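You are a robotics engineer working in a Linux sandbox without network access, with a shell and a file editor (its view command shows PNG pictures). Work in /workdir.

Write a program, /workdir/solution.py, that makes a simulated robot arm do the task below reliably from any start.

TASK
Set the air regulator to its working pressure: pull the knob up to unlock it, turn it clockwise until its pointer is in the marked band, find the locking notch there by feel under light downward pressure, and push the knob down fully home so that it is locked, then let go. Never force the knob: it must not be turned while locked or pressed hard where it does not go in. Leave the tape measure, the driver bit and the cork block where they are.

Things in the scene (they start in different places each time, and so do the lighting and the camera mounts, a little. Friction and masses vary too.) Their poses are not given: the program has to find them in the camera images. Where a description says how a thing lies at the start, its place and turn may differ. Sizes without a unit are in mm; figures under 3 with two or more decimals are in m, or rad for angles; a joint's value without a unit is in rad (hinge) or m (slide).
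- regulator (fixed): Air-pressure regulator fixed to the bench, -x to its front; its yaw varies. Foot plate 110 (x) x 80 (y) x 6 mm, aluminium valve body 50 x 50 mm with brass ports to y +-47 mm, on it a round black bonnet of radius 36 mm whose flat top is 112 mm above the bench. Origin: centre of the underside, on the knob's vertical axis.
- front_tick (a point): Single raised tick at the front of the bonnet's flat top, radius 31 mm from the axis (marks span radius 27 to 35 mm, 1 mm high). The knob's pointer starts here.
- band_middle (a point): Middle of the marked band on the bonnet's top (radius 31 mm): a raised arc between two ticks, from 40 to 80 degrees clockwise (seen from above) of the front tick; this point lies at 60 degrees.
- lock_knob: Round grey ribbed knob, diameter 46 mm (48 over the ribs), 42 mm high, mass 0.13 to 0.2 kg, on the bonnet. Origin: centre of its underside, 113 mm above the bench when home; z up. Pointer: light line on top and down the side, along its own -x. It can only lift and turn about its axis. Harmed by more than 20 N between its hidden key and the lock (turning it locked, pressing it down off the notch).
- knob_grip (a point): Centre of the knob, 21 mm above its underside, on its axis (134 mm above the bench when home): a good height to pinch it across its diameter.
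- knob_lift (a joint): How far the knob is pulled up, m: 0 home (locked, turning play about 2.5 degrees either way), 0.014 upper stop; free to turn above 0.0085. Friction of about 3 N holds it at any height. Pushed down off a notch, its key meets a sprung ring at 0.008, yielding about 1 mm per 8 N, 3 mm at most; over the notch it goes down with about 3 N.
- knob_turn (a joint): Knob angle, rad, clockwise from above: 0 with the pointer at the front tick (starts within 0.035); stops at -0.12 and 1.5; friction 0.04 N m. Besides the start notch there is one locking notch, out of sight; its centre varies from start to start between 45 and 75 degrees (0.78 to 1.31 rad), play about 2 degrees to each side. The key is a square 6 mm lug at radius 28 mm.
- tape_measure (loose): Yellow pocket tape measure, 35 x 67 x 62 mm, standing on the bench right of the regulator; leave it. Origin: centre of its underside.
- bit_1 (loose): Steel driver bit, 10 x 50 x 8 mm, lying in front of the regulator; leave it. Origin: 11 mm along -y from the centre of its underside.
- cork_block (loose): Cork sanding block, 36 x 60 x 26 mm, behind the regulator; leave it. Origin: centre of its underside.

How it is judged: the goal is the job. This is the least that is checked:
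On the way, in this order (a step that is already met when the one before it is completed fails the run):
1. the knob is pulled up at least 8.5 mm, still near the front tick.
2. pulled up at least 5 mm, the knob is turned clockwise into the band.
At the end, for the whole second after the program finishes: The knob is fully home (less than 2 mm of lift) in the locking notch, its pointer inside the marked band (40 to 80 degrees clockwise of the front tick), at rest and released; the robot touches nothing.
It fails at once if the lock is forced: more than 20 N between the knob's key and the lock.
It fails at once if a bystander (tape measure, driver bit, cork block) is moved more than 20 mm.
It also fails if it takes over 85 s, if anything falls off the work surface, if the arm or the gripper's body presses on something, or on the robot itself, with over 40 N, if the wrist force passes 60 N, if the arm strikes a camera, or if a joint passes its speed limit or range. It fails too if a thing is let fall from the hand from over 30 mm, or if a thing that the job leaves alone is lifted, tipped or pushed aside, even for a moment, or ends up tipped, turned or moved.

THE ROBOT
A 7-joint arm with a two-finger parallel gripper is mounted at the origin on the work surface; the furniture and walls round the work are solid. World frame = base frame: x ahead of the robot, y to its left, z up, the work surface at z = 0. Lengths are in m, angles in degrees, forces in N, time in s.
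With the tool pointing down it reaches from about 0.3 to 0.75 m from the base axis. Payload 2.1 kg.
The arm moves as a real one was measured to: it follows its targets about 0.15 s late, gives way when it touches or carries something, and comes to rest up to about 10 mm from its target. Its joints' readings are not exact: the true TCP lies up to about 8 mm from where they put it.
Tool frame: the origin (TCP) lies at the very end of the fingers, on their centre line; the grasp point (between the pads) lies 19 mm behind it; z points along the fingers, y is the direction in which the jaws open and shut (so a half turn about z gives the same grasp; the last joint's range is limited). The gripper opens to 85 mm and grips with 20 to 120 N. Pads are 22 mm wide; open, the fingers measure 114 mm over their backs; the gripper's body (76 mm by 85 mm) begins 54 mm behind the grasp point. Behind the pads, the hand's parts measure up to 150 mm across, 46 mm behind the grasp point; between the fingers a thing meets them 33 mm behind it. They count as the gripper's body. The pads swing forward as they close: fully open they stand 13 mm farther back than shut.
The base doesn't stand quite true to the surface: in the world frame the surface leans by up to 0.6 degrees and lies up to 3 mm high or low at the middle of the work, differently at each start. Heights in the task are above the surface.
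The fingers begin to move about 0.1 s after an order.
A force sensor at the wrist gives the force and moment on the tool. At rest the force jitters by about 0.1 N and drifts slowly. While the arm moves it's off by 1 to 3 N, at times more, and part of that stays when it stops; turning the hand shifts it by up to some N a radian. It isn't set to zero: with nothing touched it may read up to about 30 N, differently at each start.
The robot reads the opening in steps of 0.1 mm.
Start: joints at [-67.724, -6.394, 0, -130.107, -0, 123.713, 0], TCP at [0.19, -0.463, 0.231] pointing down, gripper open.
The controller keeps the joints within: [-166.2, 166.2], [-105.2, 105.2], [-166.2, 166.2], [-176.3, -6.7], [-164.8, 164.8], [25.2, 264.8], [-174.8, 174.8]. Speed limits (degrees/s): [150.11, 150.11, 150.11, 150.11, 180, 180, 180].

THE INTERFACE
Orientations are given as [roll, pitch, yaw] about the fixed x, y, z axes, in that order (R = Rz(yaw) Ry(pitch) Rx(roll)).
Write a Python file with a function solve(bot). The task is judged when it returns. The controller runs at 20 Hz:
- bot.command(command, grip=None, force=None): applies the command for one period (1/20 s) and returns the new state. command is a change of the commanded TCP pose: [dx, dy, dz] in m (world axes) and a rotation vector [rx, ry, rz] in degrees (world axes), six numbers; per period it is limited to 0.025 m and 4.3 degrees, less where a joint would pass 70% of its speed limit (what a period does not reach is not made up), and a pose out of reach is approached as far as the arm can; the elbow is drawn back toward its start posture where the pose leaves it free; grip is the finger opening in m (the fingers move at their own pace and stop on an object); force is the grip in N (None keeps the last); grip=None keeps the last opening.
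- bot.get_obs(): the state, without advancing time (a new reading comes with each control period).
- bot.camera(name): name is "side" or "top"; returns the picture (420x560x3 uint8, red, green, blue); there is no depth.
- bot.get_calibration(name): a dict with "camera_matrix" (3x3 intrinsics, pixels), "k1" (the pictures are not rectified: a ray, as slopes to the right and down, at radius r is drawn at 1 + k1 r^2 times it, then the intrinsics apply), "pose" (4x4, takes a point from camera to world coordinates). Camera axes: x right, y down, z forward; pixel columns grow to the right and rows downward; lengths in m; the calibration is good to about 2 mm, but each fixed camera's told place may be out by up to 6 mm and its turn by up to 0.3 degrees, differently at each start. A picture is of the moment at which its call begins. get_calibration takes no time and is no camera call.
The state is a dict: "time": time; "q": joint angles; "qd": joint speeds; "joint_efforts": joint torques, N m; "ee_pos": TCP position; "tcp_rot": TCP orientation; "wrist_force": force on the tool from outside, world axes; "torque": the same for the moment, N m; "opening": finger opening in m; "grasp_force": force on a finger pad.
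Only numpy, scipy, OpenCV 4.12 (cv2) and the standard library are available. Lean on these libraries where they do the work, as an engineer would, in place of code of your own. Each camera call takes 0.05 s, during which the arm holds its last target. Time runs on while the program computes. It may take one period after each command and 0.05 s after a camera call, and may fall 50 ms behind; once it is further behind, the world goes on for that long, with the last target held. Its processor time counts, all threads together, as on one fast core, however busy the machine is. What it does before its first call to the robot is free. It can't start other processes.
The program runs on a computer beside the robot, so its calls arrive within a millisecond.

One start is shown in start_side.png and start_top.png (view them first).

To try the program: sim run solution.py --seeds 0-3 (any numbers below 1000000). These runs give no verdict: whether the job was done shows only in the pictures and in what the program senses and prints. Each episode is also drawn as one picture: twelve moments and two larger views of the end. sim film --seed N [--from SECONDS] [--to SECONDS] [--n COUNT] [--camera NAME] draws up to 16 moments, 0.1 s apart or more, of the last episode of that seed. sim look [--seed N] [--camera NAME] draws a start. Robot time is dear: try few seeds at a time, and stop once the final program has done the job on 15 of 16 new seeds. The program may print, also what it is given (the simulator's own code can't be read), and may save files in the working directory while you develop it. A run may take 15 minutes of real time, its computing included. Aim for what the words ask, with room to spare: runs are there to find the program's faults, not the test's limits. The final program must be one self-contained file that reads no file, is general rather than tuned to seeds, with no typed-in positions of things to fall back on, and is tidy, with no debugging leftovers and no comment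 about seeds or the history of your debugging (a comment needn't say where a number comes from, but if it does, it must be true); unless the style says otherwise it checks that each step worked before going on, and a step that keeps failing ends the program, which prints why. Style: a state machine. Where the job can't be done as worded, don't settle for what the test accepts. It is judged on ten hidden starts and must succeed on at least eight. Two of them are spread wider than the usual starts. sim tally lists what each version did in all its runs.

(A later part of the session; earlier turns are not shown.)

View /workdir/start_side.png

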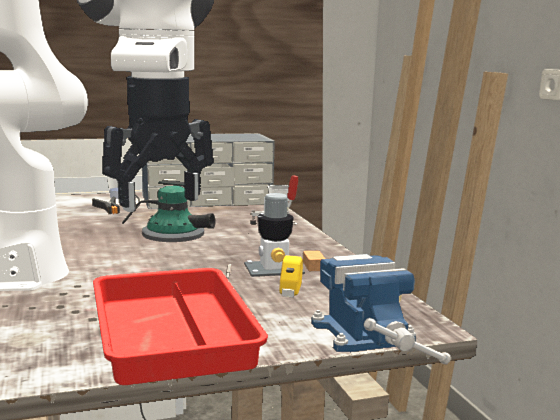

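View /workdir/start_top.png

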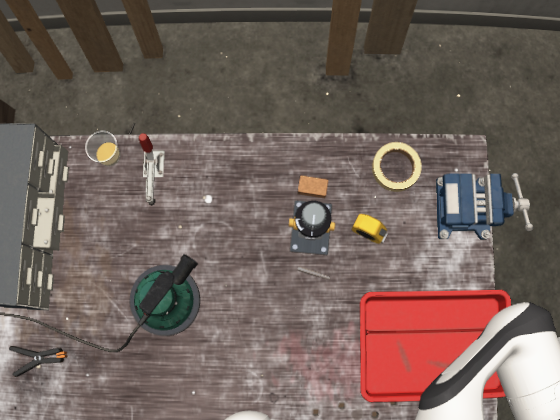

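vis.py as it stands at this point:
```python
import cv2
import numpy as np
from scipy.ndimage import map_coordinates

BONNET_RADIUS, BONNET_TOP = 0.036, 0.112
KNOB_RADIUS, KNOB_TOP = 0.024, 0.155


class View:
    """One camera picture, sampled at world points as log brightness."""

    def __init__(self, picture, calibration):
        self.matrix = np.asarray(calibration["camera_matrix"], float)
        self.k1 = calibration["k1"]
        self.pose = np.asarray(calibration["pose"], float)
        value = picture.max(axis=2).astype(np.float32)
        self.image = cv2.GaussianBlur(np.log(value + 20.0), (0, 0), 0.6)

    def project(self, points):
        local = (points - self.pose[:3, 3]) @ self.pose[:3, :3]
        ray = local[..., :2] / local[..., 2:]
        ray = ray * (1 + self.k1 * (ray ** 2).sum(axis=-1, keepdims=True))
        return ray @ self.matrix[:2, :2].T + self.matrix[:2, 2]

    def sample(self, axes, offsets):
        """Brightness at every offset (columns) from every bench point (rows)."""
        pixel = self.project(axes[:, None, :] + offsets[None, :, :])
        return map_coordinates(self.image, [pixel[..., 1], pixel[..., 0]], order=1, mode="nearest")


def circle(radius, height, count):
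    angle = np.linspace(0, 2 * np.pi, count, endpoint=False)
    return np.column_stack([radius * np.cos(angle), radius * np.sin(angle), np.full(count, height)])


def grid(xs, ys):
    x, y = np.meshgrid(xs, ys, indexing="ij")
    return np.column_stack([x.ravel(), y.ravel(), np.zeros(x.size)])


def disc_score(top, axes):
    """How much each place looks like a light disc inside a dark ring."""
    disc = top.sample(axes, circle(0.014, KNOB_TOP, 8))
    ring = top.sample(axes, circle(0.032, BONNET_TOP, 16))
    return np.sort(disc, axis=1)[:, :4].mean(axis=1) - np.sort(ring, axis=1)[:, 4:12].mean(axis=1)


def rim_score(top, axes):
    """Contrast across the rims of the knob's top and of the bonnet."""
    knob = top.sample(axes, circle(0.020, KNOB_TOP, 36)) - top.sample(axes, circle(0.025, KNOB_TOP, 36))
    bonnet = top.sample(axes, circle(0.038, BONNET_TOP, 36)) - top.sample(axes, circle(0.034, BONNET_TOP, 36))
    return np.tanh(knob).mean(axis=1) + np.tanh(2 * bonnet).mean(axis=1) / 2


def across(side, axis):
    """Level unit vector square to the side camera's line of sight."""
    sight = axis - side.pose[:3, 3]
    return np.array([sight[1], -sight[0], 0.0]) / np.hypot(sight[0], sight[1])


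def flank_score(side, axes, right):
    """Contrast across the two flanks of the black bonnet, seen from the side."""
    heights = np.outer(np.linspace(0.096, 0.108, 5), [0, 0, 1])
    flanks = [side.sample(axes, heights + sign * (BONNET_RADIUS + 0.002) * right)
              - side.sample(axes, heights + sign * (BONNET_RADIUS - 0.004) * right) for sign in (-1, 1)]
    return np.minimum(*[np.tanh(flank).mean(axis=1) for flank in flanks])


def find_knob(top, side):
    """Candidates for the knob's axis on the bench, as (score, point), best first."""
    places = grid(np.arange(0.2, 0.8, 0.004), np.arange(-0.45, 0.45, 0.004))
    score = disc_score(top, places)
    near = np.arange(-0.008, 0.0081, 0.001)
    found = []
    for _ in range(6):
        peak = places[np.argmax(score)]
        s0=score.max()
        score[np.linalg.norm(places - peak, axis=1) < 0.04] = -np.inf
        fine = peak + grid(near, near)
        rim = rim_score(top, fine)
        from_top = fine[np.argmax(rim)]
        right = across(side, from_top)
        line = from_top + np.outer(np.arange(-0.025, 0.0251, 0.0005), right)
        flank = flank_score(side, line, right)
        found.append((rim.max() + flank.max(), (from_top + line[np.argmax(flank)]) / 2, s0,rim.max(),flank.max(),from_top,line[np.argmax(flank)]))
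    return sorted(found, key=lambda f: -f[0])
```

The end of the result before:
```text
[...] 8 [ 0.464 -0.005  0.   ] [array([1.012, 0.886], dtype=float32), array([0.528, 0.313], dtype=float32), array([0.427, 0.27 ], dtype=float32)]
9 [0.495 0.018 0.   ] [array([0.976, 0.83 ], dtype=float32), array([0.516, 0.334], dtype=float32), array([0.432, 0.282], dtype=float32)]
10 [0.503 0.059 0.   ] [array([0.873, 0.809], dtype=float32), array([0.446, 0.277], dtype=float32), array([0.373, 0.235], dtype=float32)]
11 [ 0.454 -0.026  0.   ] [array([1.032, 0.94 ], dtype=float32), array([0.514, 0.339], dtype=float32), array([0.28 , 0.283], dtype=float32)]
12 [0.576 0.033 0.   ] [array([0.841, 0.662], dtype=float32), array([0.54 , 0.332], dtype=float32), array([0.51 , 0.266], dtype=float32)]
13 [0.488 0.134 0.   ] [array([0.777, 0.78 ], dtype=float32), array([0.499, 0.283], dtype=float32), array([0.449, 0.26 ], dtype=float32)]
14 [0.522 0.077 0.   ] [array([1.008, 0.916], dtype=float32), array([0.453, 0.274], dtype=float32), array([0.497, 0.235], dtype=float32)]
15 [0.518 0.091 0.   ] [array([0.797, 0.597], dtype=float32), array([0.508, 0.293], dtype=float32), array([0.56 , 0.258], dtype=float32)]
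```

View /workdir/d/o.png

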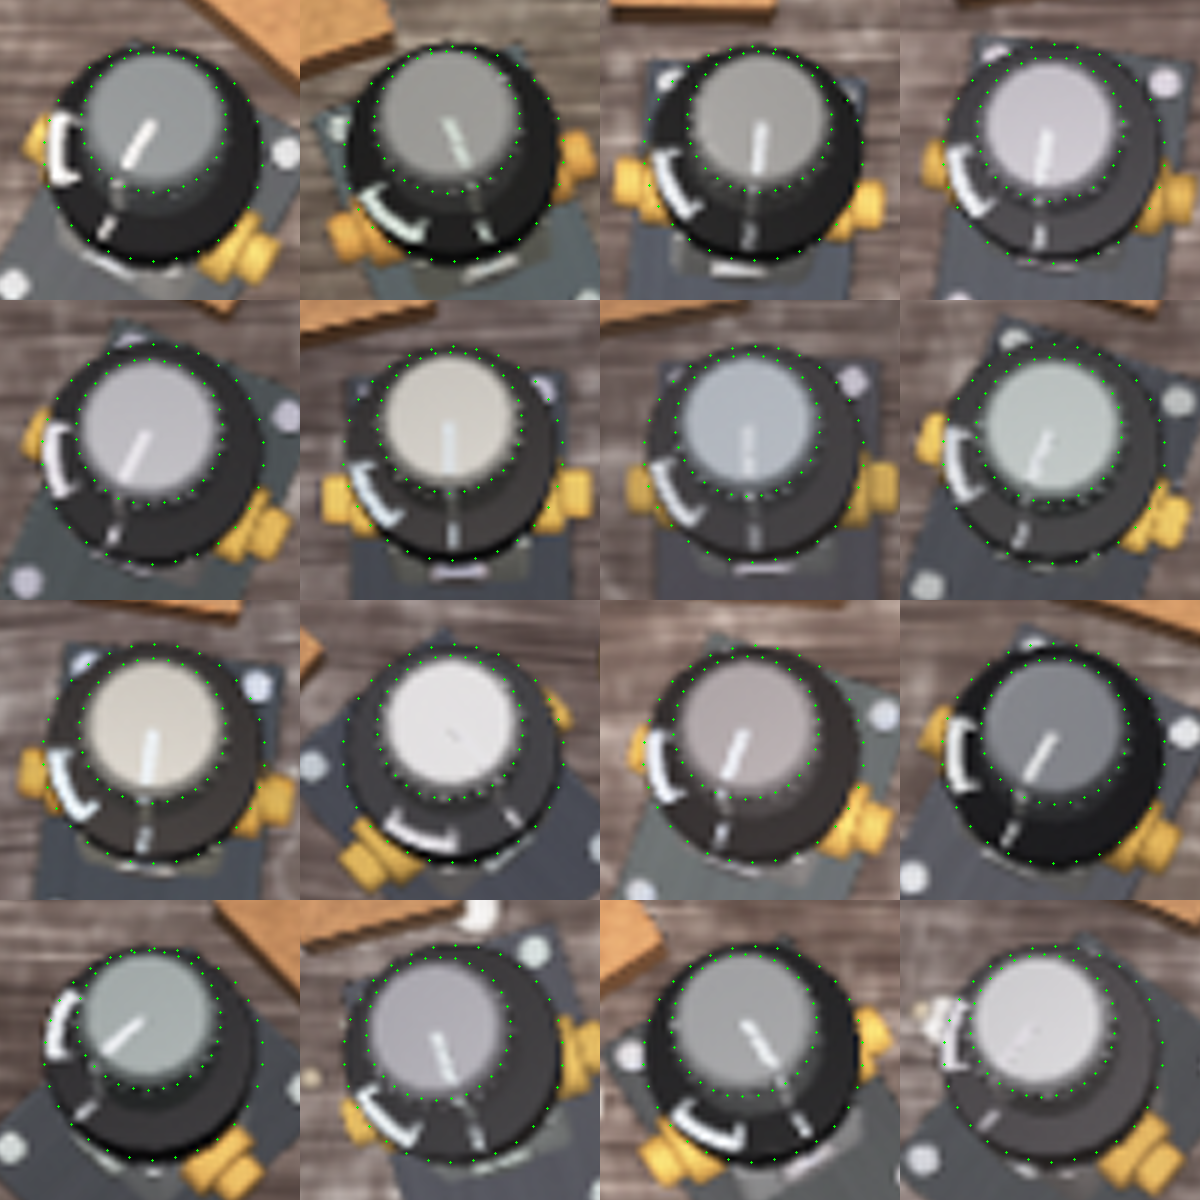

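```bash
cd /workdir; sed -i 's/circle(0.020, KNOB_TOP, 36)/circle(0.019, KNOB_TOP, 36)/; s/circle(0.025, KNOB_TOP, 36)/circle(0.0235, KNOB_TOP, 36)/' vis.py
cat > ex_body.py <<'E'
import pickle
from scipy.spatial.transform import Rotation as Ro
def solve(bot):
    L=[]
    V={n:View(bot.camera(n),bot.get_calibration(n)) for n in('top','side')}
    f=find_knob(V['top'],V['side'])[0]; ax=f[1]; print(f)
    o=bot.get_obs()
    S=dict(p=o['ee_pos'].copy(),R=Ro.from_euler('xyz',o['tcp_rot'],degrees=True),o=o,z=np.zeros(3),zt=np.zeros(3),tag='')
    def step(d=(0,0,0),r=(0,0,0),**k):
        S['p']=S['p']+d; S['R']=Ro.from_rotvec(r,degrees=True)*S['R']
        o=S['o']=bot.command([*d,*r],**k)
        L.append((S['tag'],np.r_[o['time'],S['p']*1e3,S['R'].as_euler('xyz',degrees=True)[2],o['ee_pos']*1e3,o['tcp_rot'][0]%360-180,o['tcp_rot'][1:],o['wrist_force']-S['z'],o['torque']-S['zt'],o['opening']*1e3,o['grasp_force']]))
        return o['wrist_force']-S['z']
    def move(p,yaw,T):
        n=int(T*20); d=p-S['p']; r=(Ro.from_euler('xyz',[180,0,yaw],degrees=True)*S['R'].inv()).as_rotvec(degrees=True)
        for w in np.diff((1-np.cos(np.linspace(0,np.pi,n+1)))/2): step(d*w,r*w)
    def wait(n):
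        for i in range(n): step()
    def tare():
        S['z']=S['o']['wrist_force'].copy(); S['zt']=S['o']['torque'].copy()
    try:
        S['tag']='go'; move(ax+[0,0,.23],30,3); move(ax+[0,0,.185],30,1); wait(15)
        S['tag']='trim'
        for i in range(30): step((ax+[0,0,.185]-S['o']['ee_pos'])*.12)
        wait(8); tare()
        S['tag']='down'
        for i in range(40):
            F=step((0,0,-.0015))
            if F[2]>8: return
        wait(15); tare()
        S['tag']='close'
        for g in np.arange(.085,.036,-.001):
            F=step(grip=g,force=20)
            if np.linalg.norm(F)>25: break
        S['tag']='comply'
        for i in range(50):
            F=step(np.r_[F[:2],0]*5e-5,grip=0.0,force=20)
        S['tag']='up'
        for i in range(100):
            F=step((0,0,.0004))
            if F[2]<-12: break
        wait(10)
        S['tag']='dn'
        for i in range(130):
            F=step((0,0,-.0004))
            if F[2]>9: break
        wait(10)
    finally:
        pickle.dump(L,open('d/log.pkl','wb'))
E
cat vis.py ex_body.py > ex.py; sim run ex.py --seeds 1
cat > show.py <<'E'
import pickle,sys
L=pickle.load(open(sys.argv[1],'rb')); n=int(sys.argv[2]); tags=sys.argv[3:]
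for i,(t,r) in enumerate(L):
    if i%n==0 and (not tags or t in tags): print('%-7s%5.2f c %.1f %.1f %.1f %.1f | p %.1f %.1f %.1f r %.1f %.1f %.1f | F %.1f %.1f %.1f | M %.2f %.2f %.2f | %.1f %.0f'%(t[:7],*r))
E
python3 show.py d/log.pkl 3 | tail -n +25
```

```text
seed 1: ran (27.35 s, 0.15 s of it while the program computed)
  peaks (forces smoothed over 0.04 s; joint_speed as a share of its limit): {'wrist_N': 12.92, 'joint_speed': 0.19}
  printed:
    (np.float32(1.4280133), array([0.57154257, 0.04151107, 0.        ]), np.float32(0.988431), np.float32(0.9148927), np.float32(0.5131206), array([0.565, 0.044, 0.   ]), array([0.57808514, 0.03902214, 0.        ]))
seed 1 drawn, picture: /workdir/pics/film_3_1.png
1 run
go      3.90 c 571.5 41.5 197.3 30.0 | p 566.7 43.3 208.7 r 1.1 0.4 29.1 | F 0.8 -4.6 -3.3 | M -0.06 0.10 -0.08 | 85.4 0
go      4.05 c 571.5 41.5 189.3 30.0 | p 566.0 43.0 198.2 r 1.3 0.7 29.1 | F 1.4 -4.2 -3.1 | M -0.06 0.08 -0.08 | 85.4 0
go      4.20 c 571.5 41.5 185.3 30.0 | p 566.2 43.1 189.9 r 1.3 0.7 29.2 | F 1.3 -4.9 -3.4 | M -0.07 0.08 -0.08 | 85.4 0
go      4.35 c 571.5 41.5 185.0 30.0 | p 566.6 43.1 186.0 r 1.3 0.7 29.2 | F 1.3 -4.6 -3.2 | M -0.08 0.08 -0.08 | 85.4 0
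go      4.50 c 571.5 41.5 185.0 30.0 | p 567.0 42.9 185.8 r 1.2 0.7 29.2 | F 1.3 -4.6 -2.9 | M -0.06 0.07 -0.08 | 85.4 0
go      4.65 c 571.5 41.5 185.0 30.0 | p 567.2 42.7 185.6 r 1.0 0.7 29.2 | F 1.3 -4.8 -3.0 | M -0.07 0.09 -0.08 | 85.4 0
go      4.80 c 571.5 41.5 185.0 30.0 | p 567.3 42.3 185.4 r 1.0 0.8 29.2 | F 1.3 -4.5 -3.0 | M -0.06 0.06 -0.08 | 85.4 0
go      4.95 c 571.5 41.5 185.0 30.0 | p 567.3 42.1 185.2 r 0.9 0.8 29.2 | F 1.2 -4.8 -3.1 | M -0.05 0.08 -0.09 | 85.4 0
trim    5.10 c 572.5 41.4 185.0 30.0 | p 567.4 41.8 185.0 r 0.8 0.8 29.2 | F 1.3 -4.5 -3.2 | M -0.05 0.09 -0.09 | 85.4 0
trim    5.25 c 574.0 41.3 185.0 30.0 | p 567.7 41.4 184.9 r 0.7 0.8 29.2 | F 1.3 -4.4 -3.3 | M -0.04 0.08 -0.08 | 85.4 0
trim    5.40 c 575.3 41.5 185.0 30.0 | p 568.2 41.0 184.9 r 0.6 0.8 29.2 | F 1.2 -4.7 -3.1 | M -0.05 0.07 -0.07 | 85.4 0
trim    5.55 c 576.4 41.7 185.0 30.0 | p 568.8 40.7 185.2 r 0.5 0.8 29.2 | F 1.4 -4.6 -3.0 | M -0.04 0.09 -0.09 | 85.4 0
trim    5.70 c 577.3 42.0 184.9 30.0 | p 569.6 40.8 185.9 r 0.3 0.7 29.2 | F 1.2 -4.6 -3.3 | M -0.05 0.09 -0.07 | 85.4 0
trim    5.85 c 578.0 42.2 184.5 30.0 | p 570.1 40.8 186.2 r 0.3 0.7 29.3 | F 1.2 -4.6 -3.1 | M -0.05 0.09 -0.08 | 85.4 0
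trim    6.00 c 578.4 42.5 184.1 30.0 | p 570.5 40.9 185.9 r 0.2 0.7 29.3 | F 0.9 -4.8 -3.1 | M -0.05 0.09 -0.07 | 85.4 0
trim    6.15 c 578.7 42.7 183.9 30.0 | p 571.0 41.0 185.3 r 0.2 0.8 29.3 | F 1.2 -4.6 -3.2 | M -0.04 0.08 -0.07 | 85.4 0
trim    6.30 c 578.9 42.9 183.8 30.0 | p 571.4 41.0 185.0 r 0.2 0.8 29.3 | F 1.2 -4.6 -3.3 | M -0.04 0.09 -0.08 | 85.4 0
trim    6.45 c 578.9 43.0 183.8 30.0 | p 571.7 41.0 184.9 r 0.1 0.8 29.3 | F 1.2 -4.6 -3.3 | M -0.03 0.08 -0.08 | 85.4 0
trim    6.60 c 578.9 43.1 183.8 30.0 | p 571.8 41.1 185.0 r 0.0 0.8 29.3 | F 1.2 -4.5 -3.3 | M -0.03 0.10 -0.08 | 85.4 0
trim    6.75 c 578.9 43.1 183.8 30.0 | p 571.8 41.0 185.0 r 0.0 0.9 29.4 | F 1.2 -4.5 -3.1 | M -0.03 0.10 -0.08 | 85.4 0
trim    6.90 c 578.9 43.1 183.8 30.0 | p 571.8 40.7 184.9 r -0.0 0.9 29.4 | F 1.2 -4.6 -3.2 | M -0.03 0.10 -0.07 | 85.4 0
down    7.05 c 578.9 43.1 179.3 30.0 | p 571.8 40.6 184.7 r -0.1 0.9 29.4 | F 0.2 -0.0 0.2 | M 0.00 -0.01 -0.01 | 85.4 0
down    7.20 c 578.9 43.1 174.8 30.0 | p 572.2 40.6 181.7 r -0.1 1.0 29.4 | F -0.3 0.1 0.1 | M -0.01 -0.01 -0.02 | 85.4 0
down    7.35 c 578.9 43.1 170.3 30.0 | p 573.0 40.8 176.4 r 0.0 1.1 29.4 | F -0.4 -0.3 0.3 | M -0.02 -0.03 -0.02 | 85.4 0
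down    7.50 c 578.9 43.1 165.8 30.0 | p 573.8 40.8 171.6 r 0.1 1.2 29.4 | F 0.1 -0.2 0.5 | M 0.00 -0.02 -0.01 | 85.4 0
down    7.65 c 578.9 43.1 161.3 30.0 | p 574.3 40.8 167.4 r 0.1 1.2 29.4 | F 0.1 -0.4 0.2 | M -0.00 -0.03 -0.02 | 85.4 0
down    7.80 c 578.9 43.1 156.8 30.0 | p 574.2 40.8 163.0 r 0.1 1.2 29.4 | F -0.1 -0.2 0.7 | M -0.01 -0.03 -0.01 | 85.4 0
down    7.95 c 578.9 43.1 152.3 30.0 | p 574.2 40.9 158.5 r 0.1 1.2 29.4 | F 0.5 -0.0 0.4 | M 0.00 -0.02 -0.03 | 85.4 0
down    8.10 c 578.9 43.1 147.8 30.0 | p 574.2 40.8 154.0 r 0.1 1.2 29.5 | F -0.1 0.0 0.4 | M -0.00 -0.02 -0.01 | 85.4 0
down    8.25 c 578.9 43.1 143.3 30.0 | p 574.2 40.8 149.5 r 0.1 1.2 29.5 | F -0.2 0.0 0.1 | M -0.00 -0.03 -0.01 | 85.4 0
down    8.40 c 578.9 43.1 138.8 30.0 | p 574.2 40.8 145.1 r 0.1 1.2 29.5 | F 0.4 -0.1 0.4 | M 0.00 -0.03 -0.00 | 85.4 0
down    8.55 c 578.9 43.1 134.3 30.0 | p 574.2 40.8 140.6 r 0.1 1.2 29.5 | F 0.0 0.2 0.1 | M 0.00 -0.02 -0.02 | 85.4 0
down    8.70 c 578.9 43.1 129.8 30.0 | p 574.2 40.8 136.1 r 0.1 1.2 29.5 | F 0.2 -0.1 -0.1 | M 0.00 -0.01 -0.01 | 85.4 0
down    8.85 c 578.9 43.1 125.3 30.0 | p 574.2 40.8 131.6 r 0.1 1.2 29.5 | F 0.2 -0.3 0.3 | M -0.01 -0.03 -0.01 | 85.4 0
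down    9.00 c 578.9 43.1 123.8 30.0 | p 574.2 40.8 127.2 r 0.1 1.2 29.5 | F 0.1 -0.2 -0.2 | M -0.01 -0.03 -0.01 | 85.4 0
down    9.15 c 578.9 43.1 123.8 30.0 | p 574.5 40.7 124.9 r 0.0 1.2 29.5 | F 0.3 -0.1 0.0 | M -0.01 -0.02 -0.03 | 85.4 0
down    9.30 c 578.9 43.1 123.8 30.0 | p 574.7 40.7 125.0 r 0.0 1.2 29.5 | F 0.2 -0.0 0.3 | M 0.00 -0.03 -0.02 | 85.4 0
down    9.45 c 578.9 43.1 123.8 30.0 | p 574.8 40.6 125.0 r -0.0 1.2 29.5 | F 0.1 -0.1 0.2 | M 0.01 -0.02 -0.01 | 85.4 0
down    9.60 c 578.9 43.1 123.8 30.0 | p 574.8 40.5 125.0 r -0.1 1.2 29.5 | F 0.2 -0.0 0.2 | M -0.00 -0.02 -0.01 | 85.4 0
close   9.75 c 578.9 43.1 123.8 30.0 | p 574.8 40.4 125.0 r -0.1 1.2 29.5 | F -0.0 0.1 0.1 | M -0.01 0.01 0.01 | 85.4 0
close   9.90 c 578.9 43.1 123.8 30.0 | p 574.8 40.4 125.0 r -0.1 1.2 29.6 | F -0.1 0.0 -0.0 | M -0.01 0.00 -0.01 | 83.0 0
close  10.05 c 578.9 43.1 123.8 30.0 | p 574.8 40.3 124.9 r -0.1 1.2 29.6 | F -0.1 0.2 0.1 | M -0.00 -0.01 0.00 | 80.1 0
close  10.20 c 578.9 43.1 123.8 30.0 | p 574.8 40.2 124.9 r -0.1 1.2 29.6 | F -0.0 0.0 0.1 | M 0.00 -0.01 -0.01 | 77.0 0
close  10.35 c 578.9 43.1 123.8 30.0 | p 574.8 40.2 124.9 r -0.2 1.3 29.6 | F -0.1 -0.0 0.1 | M -0.00 -0.01 -0.00 | 74.1 0
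close  10.50 c 578.9 43.1 123.8 30.0 | p 574.8 40.1 124.9 r -0.2 1.3 29.6 | F -0.1 0.0 -0.0 | M 0.00 -0.00 0.00 | 71.0 0
close  10.65 c 578.9 43.1 123.8 30.0 | p 574.8 40.1 124.9 r -0.2 1.3 29.6 | F -0.0 0.1 0.0 | M 0.01 0.00 -0.01 | 68.1 0
close  10.80 c 578.9 43.1 123.8 30.0 | p 574.8 40.0 124.9 r -0.2 1.3 29.6 | F -0.1 0.1 -0.1 | M -0.00 0.01 -0.01 | 65.0 0
close  10.95 c 578.9 43.1 123.8 30.0 | p 574.8 40.0 124.9 r -0.2 1.3 29.6 | F 0.0 0.1 0.0 | M 0.00 -0.01 0.00 | 62.0 0
close  11.10 c 578.9 43.1 123.8 30.0 | p 574.9 40.0 124.9 r -0.2 1.3 29.6 | F 0.0 0.0 0.0 | M 0.00 -0.01 -0.00 | 59.1 0
close  11.25 c 578.9 43.1 123.8 30.0 | p 574.8 40.0 124.9 r -0.2 1.3 29.6 | F 0.0 0.1 0.0 | M -0.00 -0.00 0.00 | 56.0 0
close  11.40 c 578.9 43.1 123.8 30.0 | p 574.9 40.0 124.9 r -0.2 1.3 29.6 | F 0.0 0.1 0.0 | M 0.01 0.00 0.00 | 53.1 0
close  11.55 c 578.9 43.1 123.8 30.0 | p 575.4 39.0 125.0 r -0.3 1.2 29.6 | F 0.1 -0.3 0.5 | M -0.04 -0.00 0.00 | 50.0 0
close  11.70 c 578.9 43.1 123.8 30.0 | p 576.2 37.8 125.2 r -0.3 1.1 29.5 | F 0.2 -0.6 0.4 | M -0.05 -0.05 -0.00 | 47.1 0
close  11.85 c 578.9 43.1 123.8 30.0 | p 576.6 37.2 125.3 r -0.4 1.0 29.5 | F -1.2 -2.3 4.9 | M -0.71 0.33 0.02 | 45.1 22
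close  12.00 c 578.9 43.1 123.8 30.0 | p 576.6 37.2 125.3 r -0.4 1.0 29.5 | F -1.0 -2.3 4.0 | M -0.66 0.33 0.03 | 45.1 22
close  12.15 c 578.9 43.1 123.8 30.0 | p 576.6 37.2 125.3 r -0.4 1.0 29.5 | F -1.2 -2.2 3.7 | M -0.67 0.33 0.02 | 45.1 22
comply 12.30 c 578.7 42.8 123.8 30.0 | p 576.6 37.2 125.3 r -0.4 1.0 29.5 | F -1.2 -2.0 3.8 | M -0.63 0.33 0.01 | 45.1 22
comply 12.45 c 578.5 42.5 123.8 30.0 | p 576.6 37.2 125.3 r -0.4 1.0 29.5 | F -1.2 -1.9 4.0 | M -0.56 0.36 0.01 | 45.1 22
comply 12.60 c 578.3 42.2 123.8 30.0 | p 576.6 37.2 125.3 r -0.4 1.0 29.5 | F -1.3 -1.7 4.0 | M -0.50 0.37 0.00 | 45.1 22
comply 12.75 c 578.1 42.0 123.8 30.0 | p 576.6 37.2 125.3 r -0.4 1.0 29.5 | F -1.4 -1.5 4.0 | M -0.45 0.38 -0.01 | 45.1 22
comply 12.90 c 577.9 41.8 123.8 30.0 | p 576.6 37.1 125.3 r -0.4 1.0 29.5 | F -1.3 -1.2 4.1 | M -0.40 0.39 -0.01 | 45.1 22
comply 13.05 c 577.7 41.6 123.8 30.0 | p 576.6 37.1 125.3 r -0.4 1.0 29.6 | F -1.5 -1.1 4.2 | M -0.36 0.40 -0.01 | 45.1 22
comply 13.20 c 577.5 41.4 123.8 30.0 | p 576.6 37.1 125.3 r -0.4 1.0 29.6 | F -1.5 -1.1 4.2 | M -0.31 0.41 -0.02 | 45.1 22
comply 13.35 c 577.3 41.3 123.8 30.0 | p 576.6 37.2 125.4 r -0.4 1.0 29.6 | F -1.4 -0.8 4.3 | M -0.28 0.42 -0.02 | 45.1 22
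comply 13.50 c 577.1 41.2 123.8 30.0 | p 576.6 37.1 125.3 r -0.4 1.0 29.6 | F -1.5 -0.8 4.3 | M -0.26 0.42 -0.03 | 45.1 22
comply 13.65 c 576.9 41.0 123.8 30.0 | p 576.6 37.1 125.3 r -0.4 1.0 29.6 | F -1.4 -0.7 4.3 | M -0.25 0.42 -0.02 | 45.1 22
comply 13.80 c 576.6 40.9 123.8 30.0 | p 576.6 37.1 125.3 r -0.4 1.0 29.6 | F -1.4 -0.6 4.3 | M -0.23 0.42 -0.02 | 45.1 22
comply 13.95 c 576.4 40.8 123.8 30.0 | p 576.6 37.1 125.3 r -0.4 1.0 29.6 | F -1.5 -0.6 4.3 | M -0.22 0.42 -0.03 | 45.1 22
comply 14.10 c 576.2 40.7 123.8 30.0 | p 576.6 37.1 125.3 r -0.4 1.0 29.6 | F -1.6 -0.5 4.3 | M -0.21 0.43 -0.02 | 45.1 22
comply 14.25 c 576.0 40.7 123.8 30.0 | p 576.6 37.1 125.3 r -0.4 1.0 29.6 | F -1.5 -0.5 4.4 | M -0.20 0.42 -0.02 | 45.1 22
comply 14.40 c 575.8 40.6 123.8 30.0 | p 576.6 37.1 125.3 r -0.4 1.0 29.6 | F -1.4 -0.5 4.4 | M -0.20 0.42 -0.02 | 45.1 22
comply 14.55 c 575.5 40.5 123.8 30.0 | p 576.6 37.1 125.3 r -0.4 1.0 29.6 | F -1.5 -0.4 4.4 | M -0.19 0.41 -0.02 | 45.1 22
up     14.70 c 575.4 40.5 124.2 30.0 | p 576.6 37.1 125.3 r -0.4 1.0 29.6 | F -1.4 -0.4 4.4 | M -0.18 0.42 -0.02 | 45.1 22
up     14.85 c 575.4 40.5 125.4 30.0 | p 576.6 37.1 125.3 r -0.4 1.0 29.6 | F -1.5 -0.4 4.2 | M -0.18 0.40 -0.02 | 45.1 22
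up     15.00 c 575.4 40.5 126.6 30.0 | p 576.6 37.1 125.3 r -0.4 1.0 29.6 | F -1.2 -0.4 3.1 | M -0.18 0.33 -0.01 | 45.1 22
up     15.15 c 575.4 40.5 127.8 30.0 | p 576.6 37.1 125.4 r -0.4 1.0 29.6 | F -1.0 -0.4 2.0 | M -0.18 0.26 -0.02 | 45.1 22
up     15.30 c 575.4 40.5 129.0 30.0 | p 576.6 37.1 125.4 r -0.4 1.0 29.6 | F -0.9 -0.3 1.0 | M -0.17 0.20 -0.02 | 45.1 22
up     15.45 c 575.4 40.5 130.2 30.0 | p 576.7 37.1 125.5 r -0.4 1.0 29.6 | F -0.6 -0.4 -0.0 | M -0.15 0.13 -0.02 | 45.1 22
up     15.60 c 575.4 40.5 131.4 30.0 | p 576.7 37.1 125.5 r -0.4 1.0 29.6 | F -0.4 -0.4 -1.1 | M -0.14 0.09 -0.02 | 45.1 22
up     15.75 c 575.4 40.5 132.6 30.0 | p 576.7 37.1 125.5 r -0.4 1.0 29.6 | F -0.3 -0.3 -2.2 | M -0.14 0.04 -0.02 | 45.1 21
up     15.90 c 575.4 40.5 133.8 30.0 | p 576.7 37.1 125.5 r -0.4 1.0 29.6 | F -0.0 -0.3 -3.1 | M -0.14 -0.02 -0.02 | 45.1 21
up     16.05 c 575.4 40.5 135.0 30.0 | p 576.7 37.1 125.6 r -0.4 1.0 29.6 | F 0.1 -0.3 -4.2 | M -0.12 -0.07 -0.03 | 45.1 21
up     16.20 c 575.4 40.5 136.2 30.0 | p 576.7 37.1 125.7 r -0.4 1.0 29.6 | F -0.4 -0.3 -4.7 | M -0.12 -0.00 -0.02 | 45.1 21
up     16.35 c 575.4 40.5 137.4 30.0 | p 576.9 37.1 126.2 r -0.4 0.9 29.6 | F -2.2 -0.5 -4.6 | M -0.15 0.54 -0.02 | 45.1 21
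up     16.50 c 575.4 40.5 138.6 30.0 | p 576.9 37.1 126.8 r -0.4 0.9 29.6 | F -2.5 -0.5 -4.7 | M -0.16 0.65 -0.03 | 45.1 21
up     16.65 c 575.4 40.5 139.8 30.0 | p 576.9 37.1 127.7 r -0.5 0.8 29.5 | F -2.7 -0.4 -4.6 | M -0.16 0.73 -0.02 | 45.1 21
up     16.80 c 575.4 40.5 141.0 30.0 | p 576.9 37.1 128.9 r -0.5 0.8 29.6 | F -2.6 -0.5 -4.7 | M -0.17 0.74 -0.02 | 45.1 21
up     16.95 c 575.4 40.5 142.2 30.0 | p 576.9 37.1 130.1 r -0.5 0.7 29.5 | F -2.6 -0.5 -4.5 | M -0.15 0.72 -0.02 | 45.1 21
up     17.10 c 575.4 40.5 143.4 30.0 | p 576.9 37.1 131.3 r -0.5 0.7 29.5 | F -2.4 -0.4 -4.8 | M -0.15 0.69 -0.03 | 45.1 21
up     17.25 c 575.4 40.5 144.6 30.0 | p 576.9 37.1 132.5 r -0.6 0.7 29.5 | F -2.3 -0.4 -4.9 | M -0.15 0.67 -0.02 | 45.1 21
up     17.40 c 575.4 40.5 145.8 30.0 | p 576.9 37.1 133.7 r -0.6 0.6 29.5 | F -2.1 -0.6 -4.9 | M -0.13 0.65 -0.02 | 45.1 21
up     17.55 c 575.4 40.5 147.0 30.0 | p 576.9 37.1 134.9 r -0.6 0.6 29.5 | F -1.9 -0.3 -5.0 | M -0.13 0.62 -0.03 | 45.1 21
up     17.70 c 575.4 40.5 148.2 30.0 | p 576.9 37.1 136.0 r -0.6 0.6 29.5 | F -1.7 -0.1 -4.9 | M -0.14 0.60 -0.02 | 45.1 21
up     17.85 c 575.4 40.5 149.4 30.0 | p 576.9 37.1 137.3 r -0.6 0.5 29.5 | F -1.5 -0.2 -4.7 | M -0.12 0.57 -0.02 | 45.1 21
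up     18.00 c 575.4 40.5 150.6 30.0 | p 576.9 37.1 138.5 r -0.6 0.5 29.5 | F -1.6 -0.3 -4.7 | M -0.13 0.55 -0.02 | 45.1 21
up     18.15 c 575.4 40.5 151.8 30.0 | p 576.9 37.1 139.6 r -0.7 0.5 29.5 | F -1.3 -0.3 -4.8 | M -0.12 0.52 -0.03 | 45.1 21
up     18.30 c 575.4 40.5 153.0 30.0 | p 576.8 37.1 139.8 r -0.7 0.5 29.5 | F -0.0 -0.3 -8.2 | M -0.10 0.14 -0.01 | 45.1 22
up     18.45 c 575.4 40.5 154.2 30.0 | p 576.8 37.1 139.8 r -0.7 0.5 29.5 | F -0.2 -0.3 -7.7 | M -0.09 0.13 -0.02 | 45.1 22
up     18.60 c 575.4 40.5 155.4 30.0 | p 576.8 37.1 139.8 r -0.7 0.5 29.5 | F 0.0 -0.3 -8.4 | M -0.09 0.08 -0.03 | 45.1 22
up     18.75 c 575.4 40.5 156.6 30.0 | p 576.9 37.1 139.9 r -0.7 0.5 29.5 | F 0.2 -0.4 -9.3 | M -0.09 0.07 -0.03 | 45.1 22
up     18.90 c 575.4 40.5 157.8 30.0 | p 576.9 37.1 139.9 r -0.7 0.5 29.5 | F 0.2 -0.4 -10.2 | M -0.07 0.06 -0.02 | 45.1 22
up     19.05 c 575.4 40.5 159.0 30.0 | p 576.9 37.1 140.0 r -0.7 0.5 29.5 | F 0.4 -0.2 -11.4 | M -0.07 -0.01 -0.01 | 45.1 22
up     19.20 c 575.4 40.5 159.8 30.0 | p 576.9 37.1 140.0 r -0.7 0.5 29.5 | F 0.6 -0.3 -12.8 | M -0.07 -0.10 -0.02 | 45.1 22
up     19.35 c 575.4 40.5 159.8 30.0 | p 576.9 37.1 140.0 r -0.7 0.5 29.5 | F 0.7 -0.3 -13.1 | M -0.06 -0.13 -0.02 | 45.1 22
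up     19.50 c 575.4 40.5 159.8 30.0 | p 576.9 37.1 140.0 r -0.7 0.5 29.5 | F 0.7 -0.3 -13.0 | M -0.07 -0.14 -0.02 | 45.1 22
up     19.65 c 575.4 40.5 159.8 30.0 | p 576.9 37.1 140.1 r -0.7 0.5 29.5 | F 0.8 -0.3 -13.1 | M -0.06 -0.13 -0.03 | 45.1 22
dn     19.80 c 575.4 40.5 158.6 30.0 | p 576.9 37.1 140.0 r -0.7 0.5 29.5 | F 0.8 -0.4 -13.0 | M -0.06 -0.14 -0.03 | 45.1 22
dn     19.95 c 575.4 40.5 157.4 30.0 | p 576.9 37.1 140.0 r -0.7 0.5 29.5 | F 0.8 -0.3 -13.0 | M -0.06 -0.15 -0.03 | 45.1 22
dn     20.10 c 575.4 40.5 156.2 30.0 | p 576.9 37.1 140.0 r -0.7 0.5 29.5 | F 0.8 -0.3 -13.2 | M -0.06 -0.15 -0.03 | 45.1 22
dn     20.25 c 575.4 40.5 155.0 30.0 | p 576.9 37.1 140.0 r -0.7 0.5 29.5 | F 1.0 -0.4 -13.0 | M -0.06 -0.16 -0.01 | 45.1 22
dn     20.40 c 575.4 40.5 153.8 30.0 | p 576.9 37.1 140.0 r -0.7 0.5 29.5 | F 1.1 -0.4 -12.4 | M -0.06 -0.24 -0.02 | 45.1 22
dn     20.55 c 575.4 40.5 152.6 30.0 | p 576.8 37.1 140.0 r -0.7 0.5 29.5 | F 1.4 -0.3 -11.8 | M -0.07 -0.30 -0.02 | 45.1 22
dn     20.70 c 575.4 40.5 151.4 30.0 | p 576.8 37.1 139.9 r -0.7 0.5 29.5 | F 1.7 -0.3 -11.1 | M -0.06 -0.38 -0.02 | 45.1 22
dn     20.85 c 575.4 40.5 150.2 30.0 | p 576.8 37.1 139.9 r -0.7 0.5 29.5 | F 1.8 -0.3 -10.5 | M -0.05 -0.44 -0.03 | 45.1 23
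dn     21.00 c 575.4 40.5 149.0 30.0 | p 576.7 37.1 139.9 r -0.7 0.5 29.5 | F 2.1 -0.3 -9.7 | M -0.06 -0.49 -0.02 | 45.1 23
dn     21.15 c 575.4 40.5 147.8 30.0 | p 576.7 37.0 139.8 r -0.7 0.5 29.5 | F 2.3 -0.3 -9.2 | M -0.06 -0.55 -0.01 | 45.1 23
dn     21.30 c 575.4 40.5 146.6 30.0 | p 576.7 37.1 139.8 r -0.7 0.5 29.5 | F 2.6 -0.3 -8.5 | M -0.05 -0.63 -0.03 | 45.1 23
dn     21.45 c 575.4 40.5 145.4 30.0 | p 576.6 37.0 139.8 r -0.7 0.5 29.5 | F 2.8 -0.2 -7.8 | M -0.06 -0.68 -0.02 | 45.1 23
dn     21.60 c 575.4 40.5 144.2 30.0 | p 576.6 37.1 139.7 r -0.7 0.5 29.5 | F 2.9 -0.3 -7.1 | M -0.05 -0.71 -0.02 | 45.1 23
dn     21.75 c 575.4 40.5 143.0 30.0 | p 576.6 37.1 139.7 r -0.7 0.5 29.5 | F 2.9 -0.2 -5.9 | M -0.06 -0.69 -0.02 | 45.1 23
dn     21.90 c 575.4 40.5 141.8 30.0 | p 576.6 37.0 139.7 r -0.6 0.5 29.5 | F 2.9 -0.2 -4.9 | M -0.06 -0.67 -0.02 | 45.1 23
dn     22.05 c 575.4 40.5 140.6 30.0 | p 576.5 37.0 139.6 r -0.6 0.5 29.5 | F 2.8 -0.3 -4.0 | M -0.07 -0.65 -0.01 | 45.1 23
dn     22.20 c 575.4 40.5 139.4 30.0 | p 576.5 37.0 139.6 r -0.6 0.5 29.5 | F 2.7 -0.3 -2.9 | M -0.07 -0.62 -0.02 | 45.1 23
dn     22.35 c 575.4 40.5 138.2 30.0 | p 576.5 37.1 139.6 r -0.6 0.5 29.5 | F 2.6 -0.3 -1.8 | M -0.07 -0.61 -0.02 | 45.1 23
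dn     22.50 c 575.4 40.5 137.0 30.0 | p 576.5 37.1 139.5 r -0.6 0.5 29.5 | F 2.5 -0.3 -0.9 | M -0.08 -0.57 -0.03 | 45.1 24
dn     22.65 c 575.4 40.5 135.8 30.0 | p 576.4 37.0 139.5 r -0.6 0.5 29.5 | F 2.4 -0.3 0.0 | M -0.08 -0.54 -0.02 | 45.1 24
dn     22.80 c 575.4 40.5 134.6 30.0 | p 576.4 37.0 139.4 r -0.6 0.5 29.5 | F 2.3 -0.3 1.1 | M -0.08 -0.52 -0.02 | 45.1 24
dn     22.95 c 575.4 40.5 133.4 30.0 | p 576.4 37.0 139.2 r -0.6 0.6 29.5 | F 3.1 -0.2 1.7 | M -0.07 -0.69 -0.01 | 45.1 24
dn     23.10 c 575.4 40.5 132.2 30.0 | p 576.4 37.0 138.5 r -0.6 0.6 29.5 | F 2.8 -0.0 1.3 | M -0.08 -0.70 -0.01 | 45.1 24
dn     23.25 c 575.4 40.5 131.0 30.0 | p 576.4 37.1 137.2 r -0.6 0.6 29.6 | F 2.9 -0.2 1.6 | M -0.09 -0.68 -0.02 | 45.1 24
dn     23.40 c 575.4 40.5 129.8 30.0 | p 576.4 37.0 135.9 r -0.6 0.6 29.5 | F 2.8 -0.3 1.6 | M -0.10 -0.65 -0.02 | 45.1 24
dn     23.55 c 575.4 40.5 128.6 30.0 | p 576.4 37.0 134.6 r -0.6 0.7 29.5 | F 2.8 -0.1 1.6 | M -0.10 -0.66 -0.01 | 45.1 24
dn     23.70 c 575.4 40.5 127.4 30.0 | p 576.4 37.1 133.5 r -0.6 0.7 29.6 | F 2.8 -0.1 1.5 | M -0.12 -0.67 -0.01 | 45.1 24
dn     23.85 c 575.4 40.5 126.2 30.0 | p 576.4 37.1 132.3 r -0.6 0.7 29.6 | F 2.9 -0.3 1.7 | M -0.11 -0.67 -0.02 | 45.1 24
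dn     24.00 c 575.4 40.5 125.0 30.0 | p 576.4 37.1 131.1 r -0.6 0.7 29.6 | F 2.9 0.2 1.6 | M -0.12 -0.66 -0.01 | 45.1 24
dn     24.15 c 575.4 40.5 123.8 30.0 | p 576.4 37.1 129.9 r -0.5 0.7 29.6 | F 2.7 -0.2 1.7 | M -0.11 -0.68 -0.02 | 45.1 24
dn     24.30 c 575.4 40.5 122.6 30.0 | p 576.4 37.1 128.7 r -0.5 0.6 29.6 | F 3.0 -0.3 1.8 | M -0.11 -0.66 -0.01 | 45.1 24
dn     24.45 c 575.4 40.5 121.4 30.0 | p 576.4 37.1 127.5 r -0.5 0.7 29.6 | F 2.8 -0.2 1.8 | M -0.12 -0.66 -0.01 | 45.1 24
dn     24.60 c 575.4 40.5 120.2 30.0 | p 576.4 37.1 126.3 r -0.5 0.6 29.6 | F 2.7 -0.2 1.5 | M -0.12 -0.67 -0.01 | 45.1 24
dn     24.75 c 575.4 40.5 119.0 30.0 | p 576.4 37.1 125.2 r -0.5 0.6 29.6 | F 1.6 -0.1 4.3 | M -0.13 -0.23 -0.00 | 45.1 24
dn     24.90 c 575.4 40.5 117.8 30.0 | p 576.4 37.1 125.3 r -0.5 0.6 29.6 | F 1.4 -0.2 4.8 | M -0.15 -0.25 -0.01 | 45.1 24
dn     25.05 c 575.4 40.5 116.6 30.0 | p 576.4 37.1 125.2 r -0.5 0.6 29.6 | F 1.6 -0.3 5.4 | M -0.14 -0.32 -0.00 | 45.1 24
dn     25.20 c 575.4 40.5 115.4 30.0 | p 576.4 37.1 125.2 r -0.5 0.6 29.6 | F 1.5 -0.3 6.4 | M -0.15 -0.27 -0.01 | 45.1 24
dn     25.35 c 575.4 40.5 114.2 30.0 | p 576.3 37.1 125.2 r -0.5 0.6 29.6 | F 1.2 -0.4 7.6 | M -0.15 -0.17 -0.02 | 45.1 24
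dn     25.50 c 575.4 40.5 113.0 30.0 | p 576.3 37.2 125.1 r -0.5 0.6 29.6 | F 0.8 -0.4 8.9 | M -0.16 -0.06 -0.02 | 45.1 25
dn     25.65 c 575.4 40.5 112.6 30.0 | p 576.3 37.1 125.1 r -0.5 0.6 29.6 | F 0.6 -0.3 10.1 | M -0.17 0.03 -0.01 | 45.1 25
dn     25.80 c 575.4 40.5 112.6 30.0 | p 576.3 37.1 125.1 r -0.5 0.6 29.6 | F 0.6 -0.3 10.1 | M -0.16 0.03 -0.02 | 45.1 25
dn     25.95 c 575.4 40.5 112.6 30.0 | p 576.4 37.1 125.1 r -0.5 0.6 29.6 | F 0.6 -0.3 10.2 | M -0.17 0.02 -0.01 | 45.1 25
```

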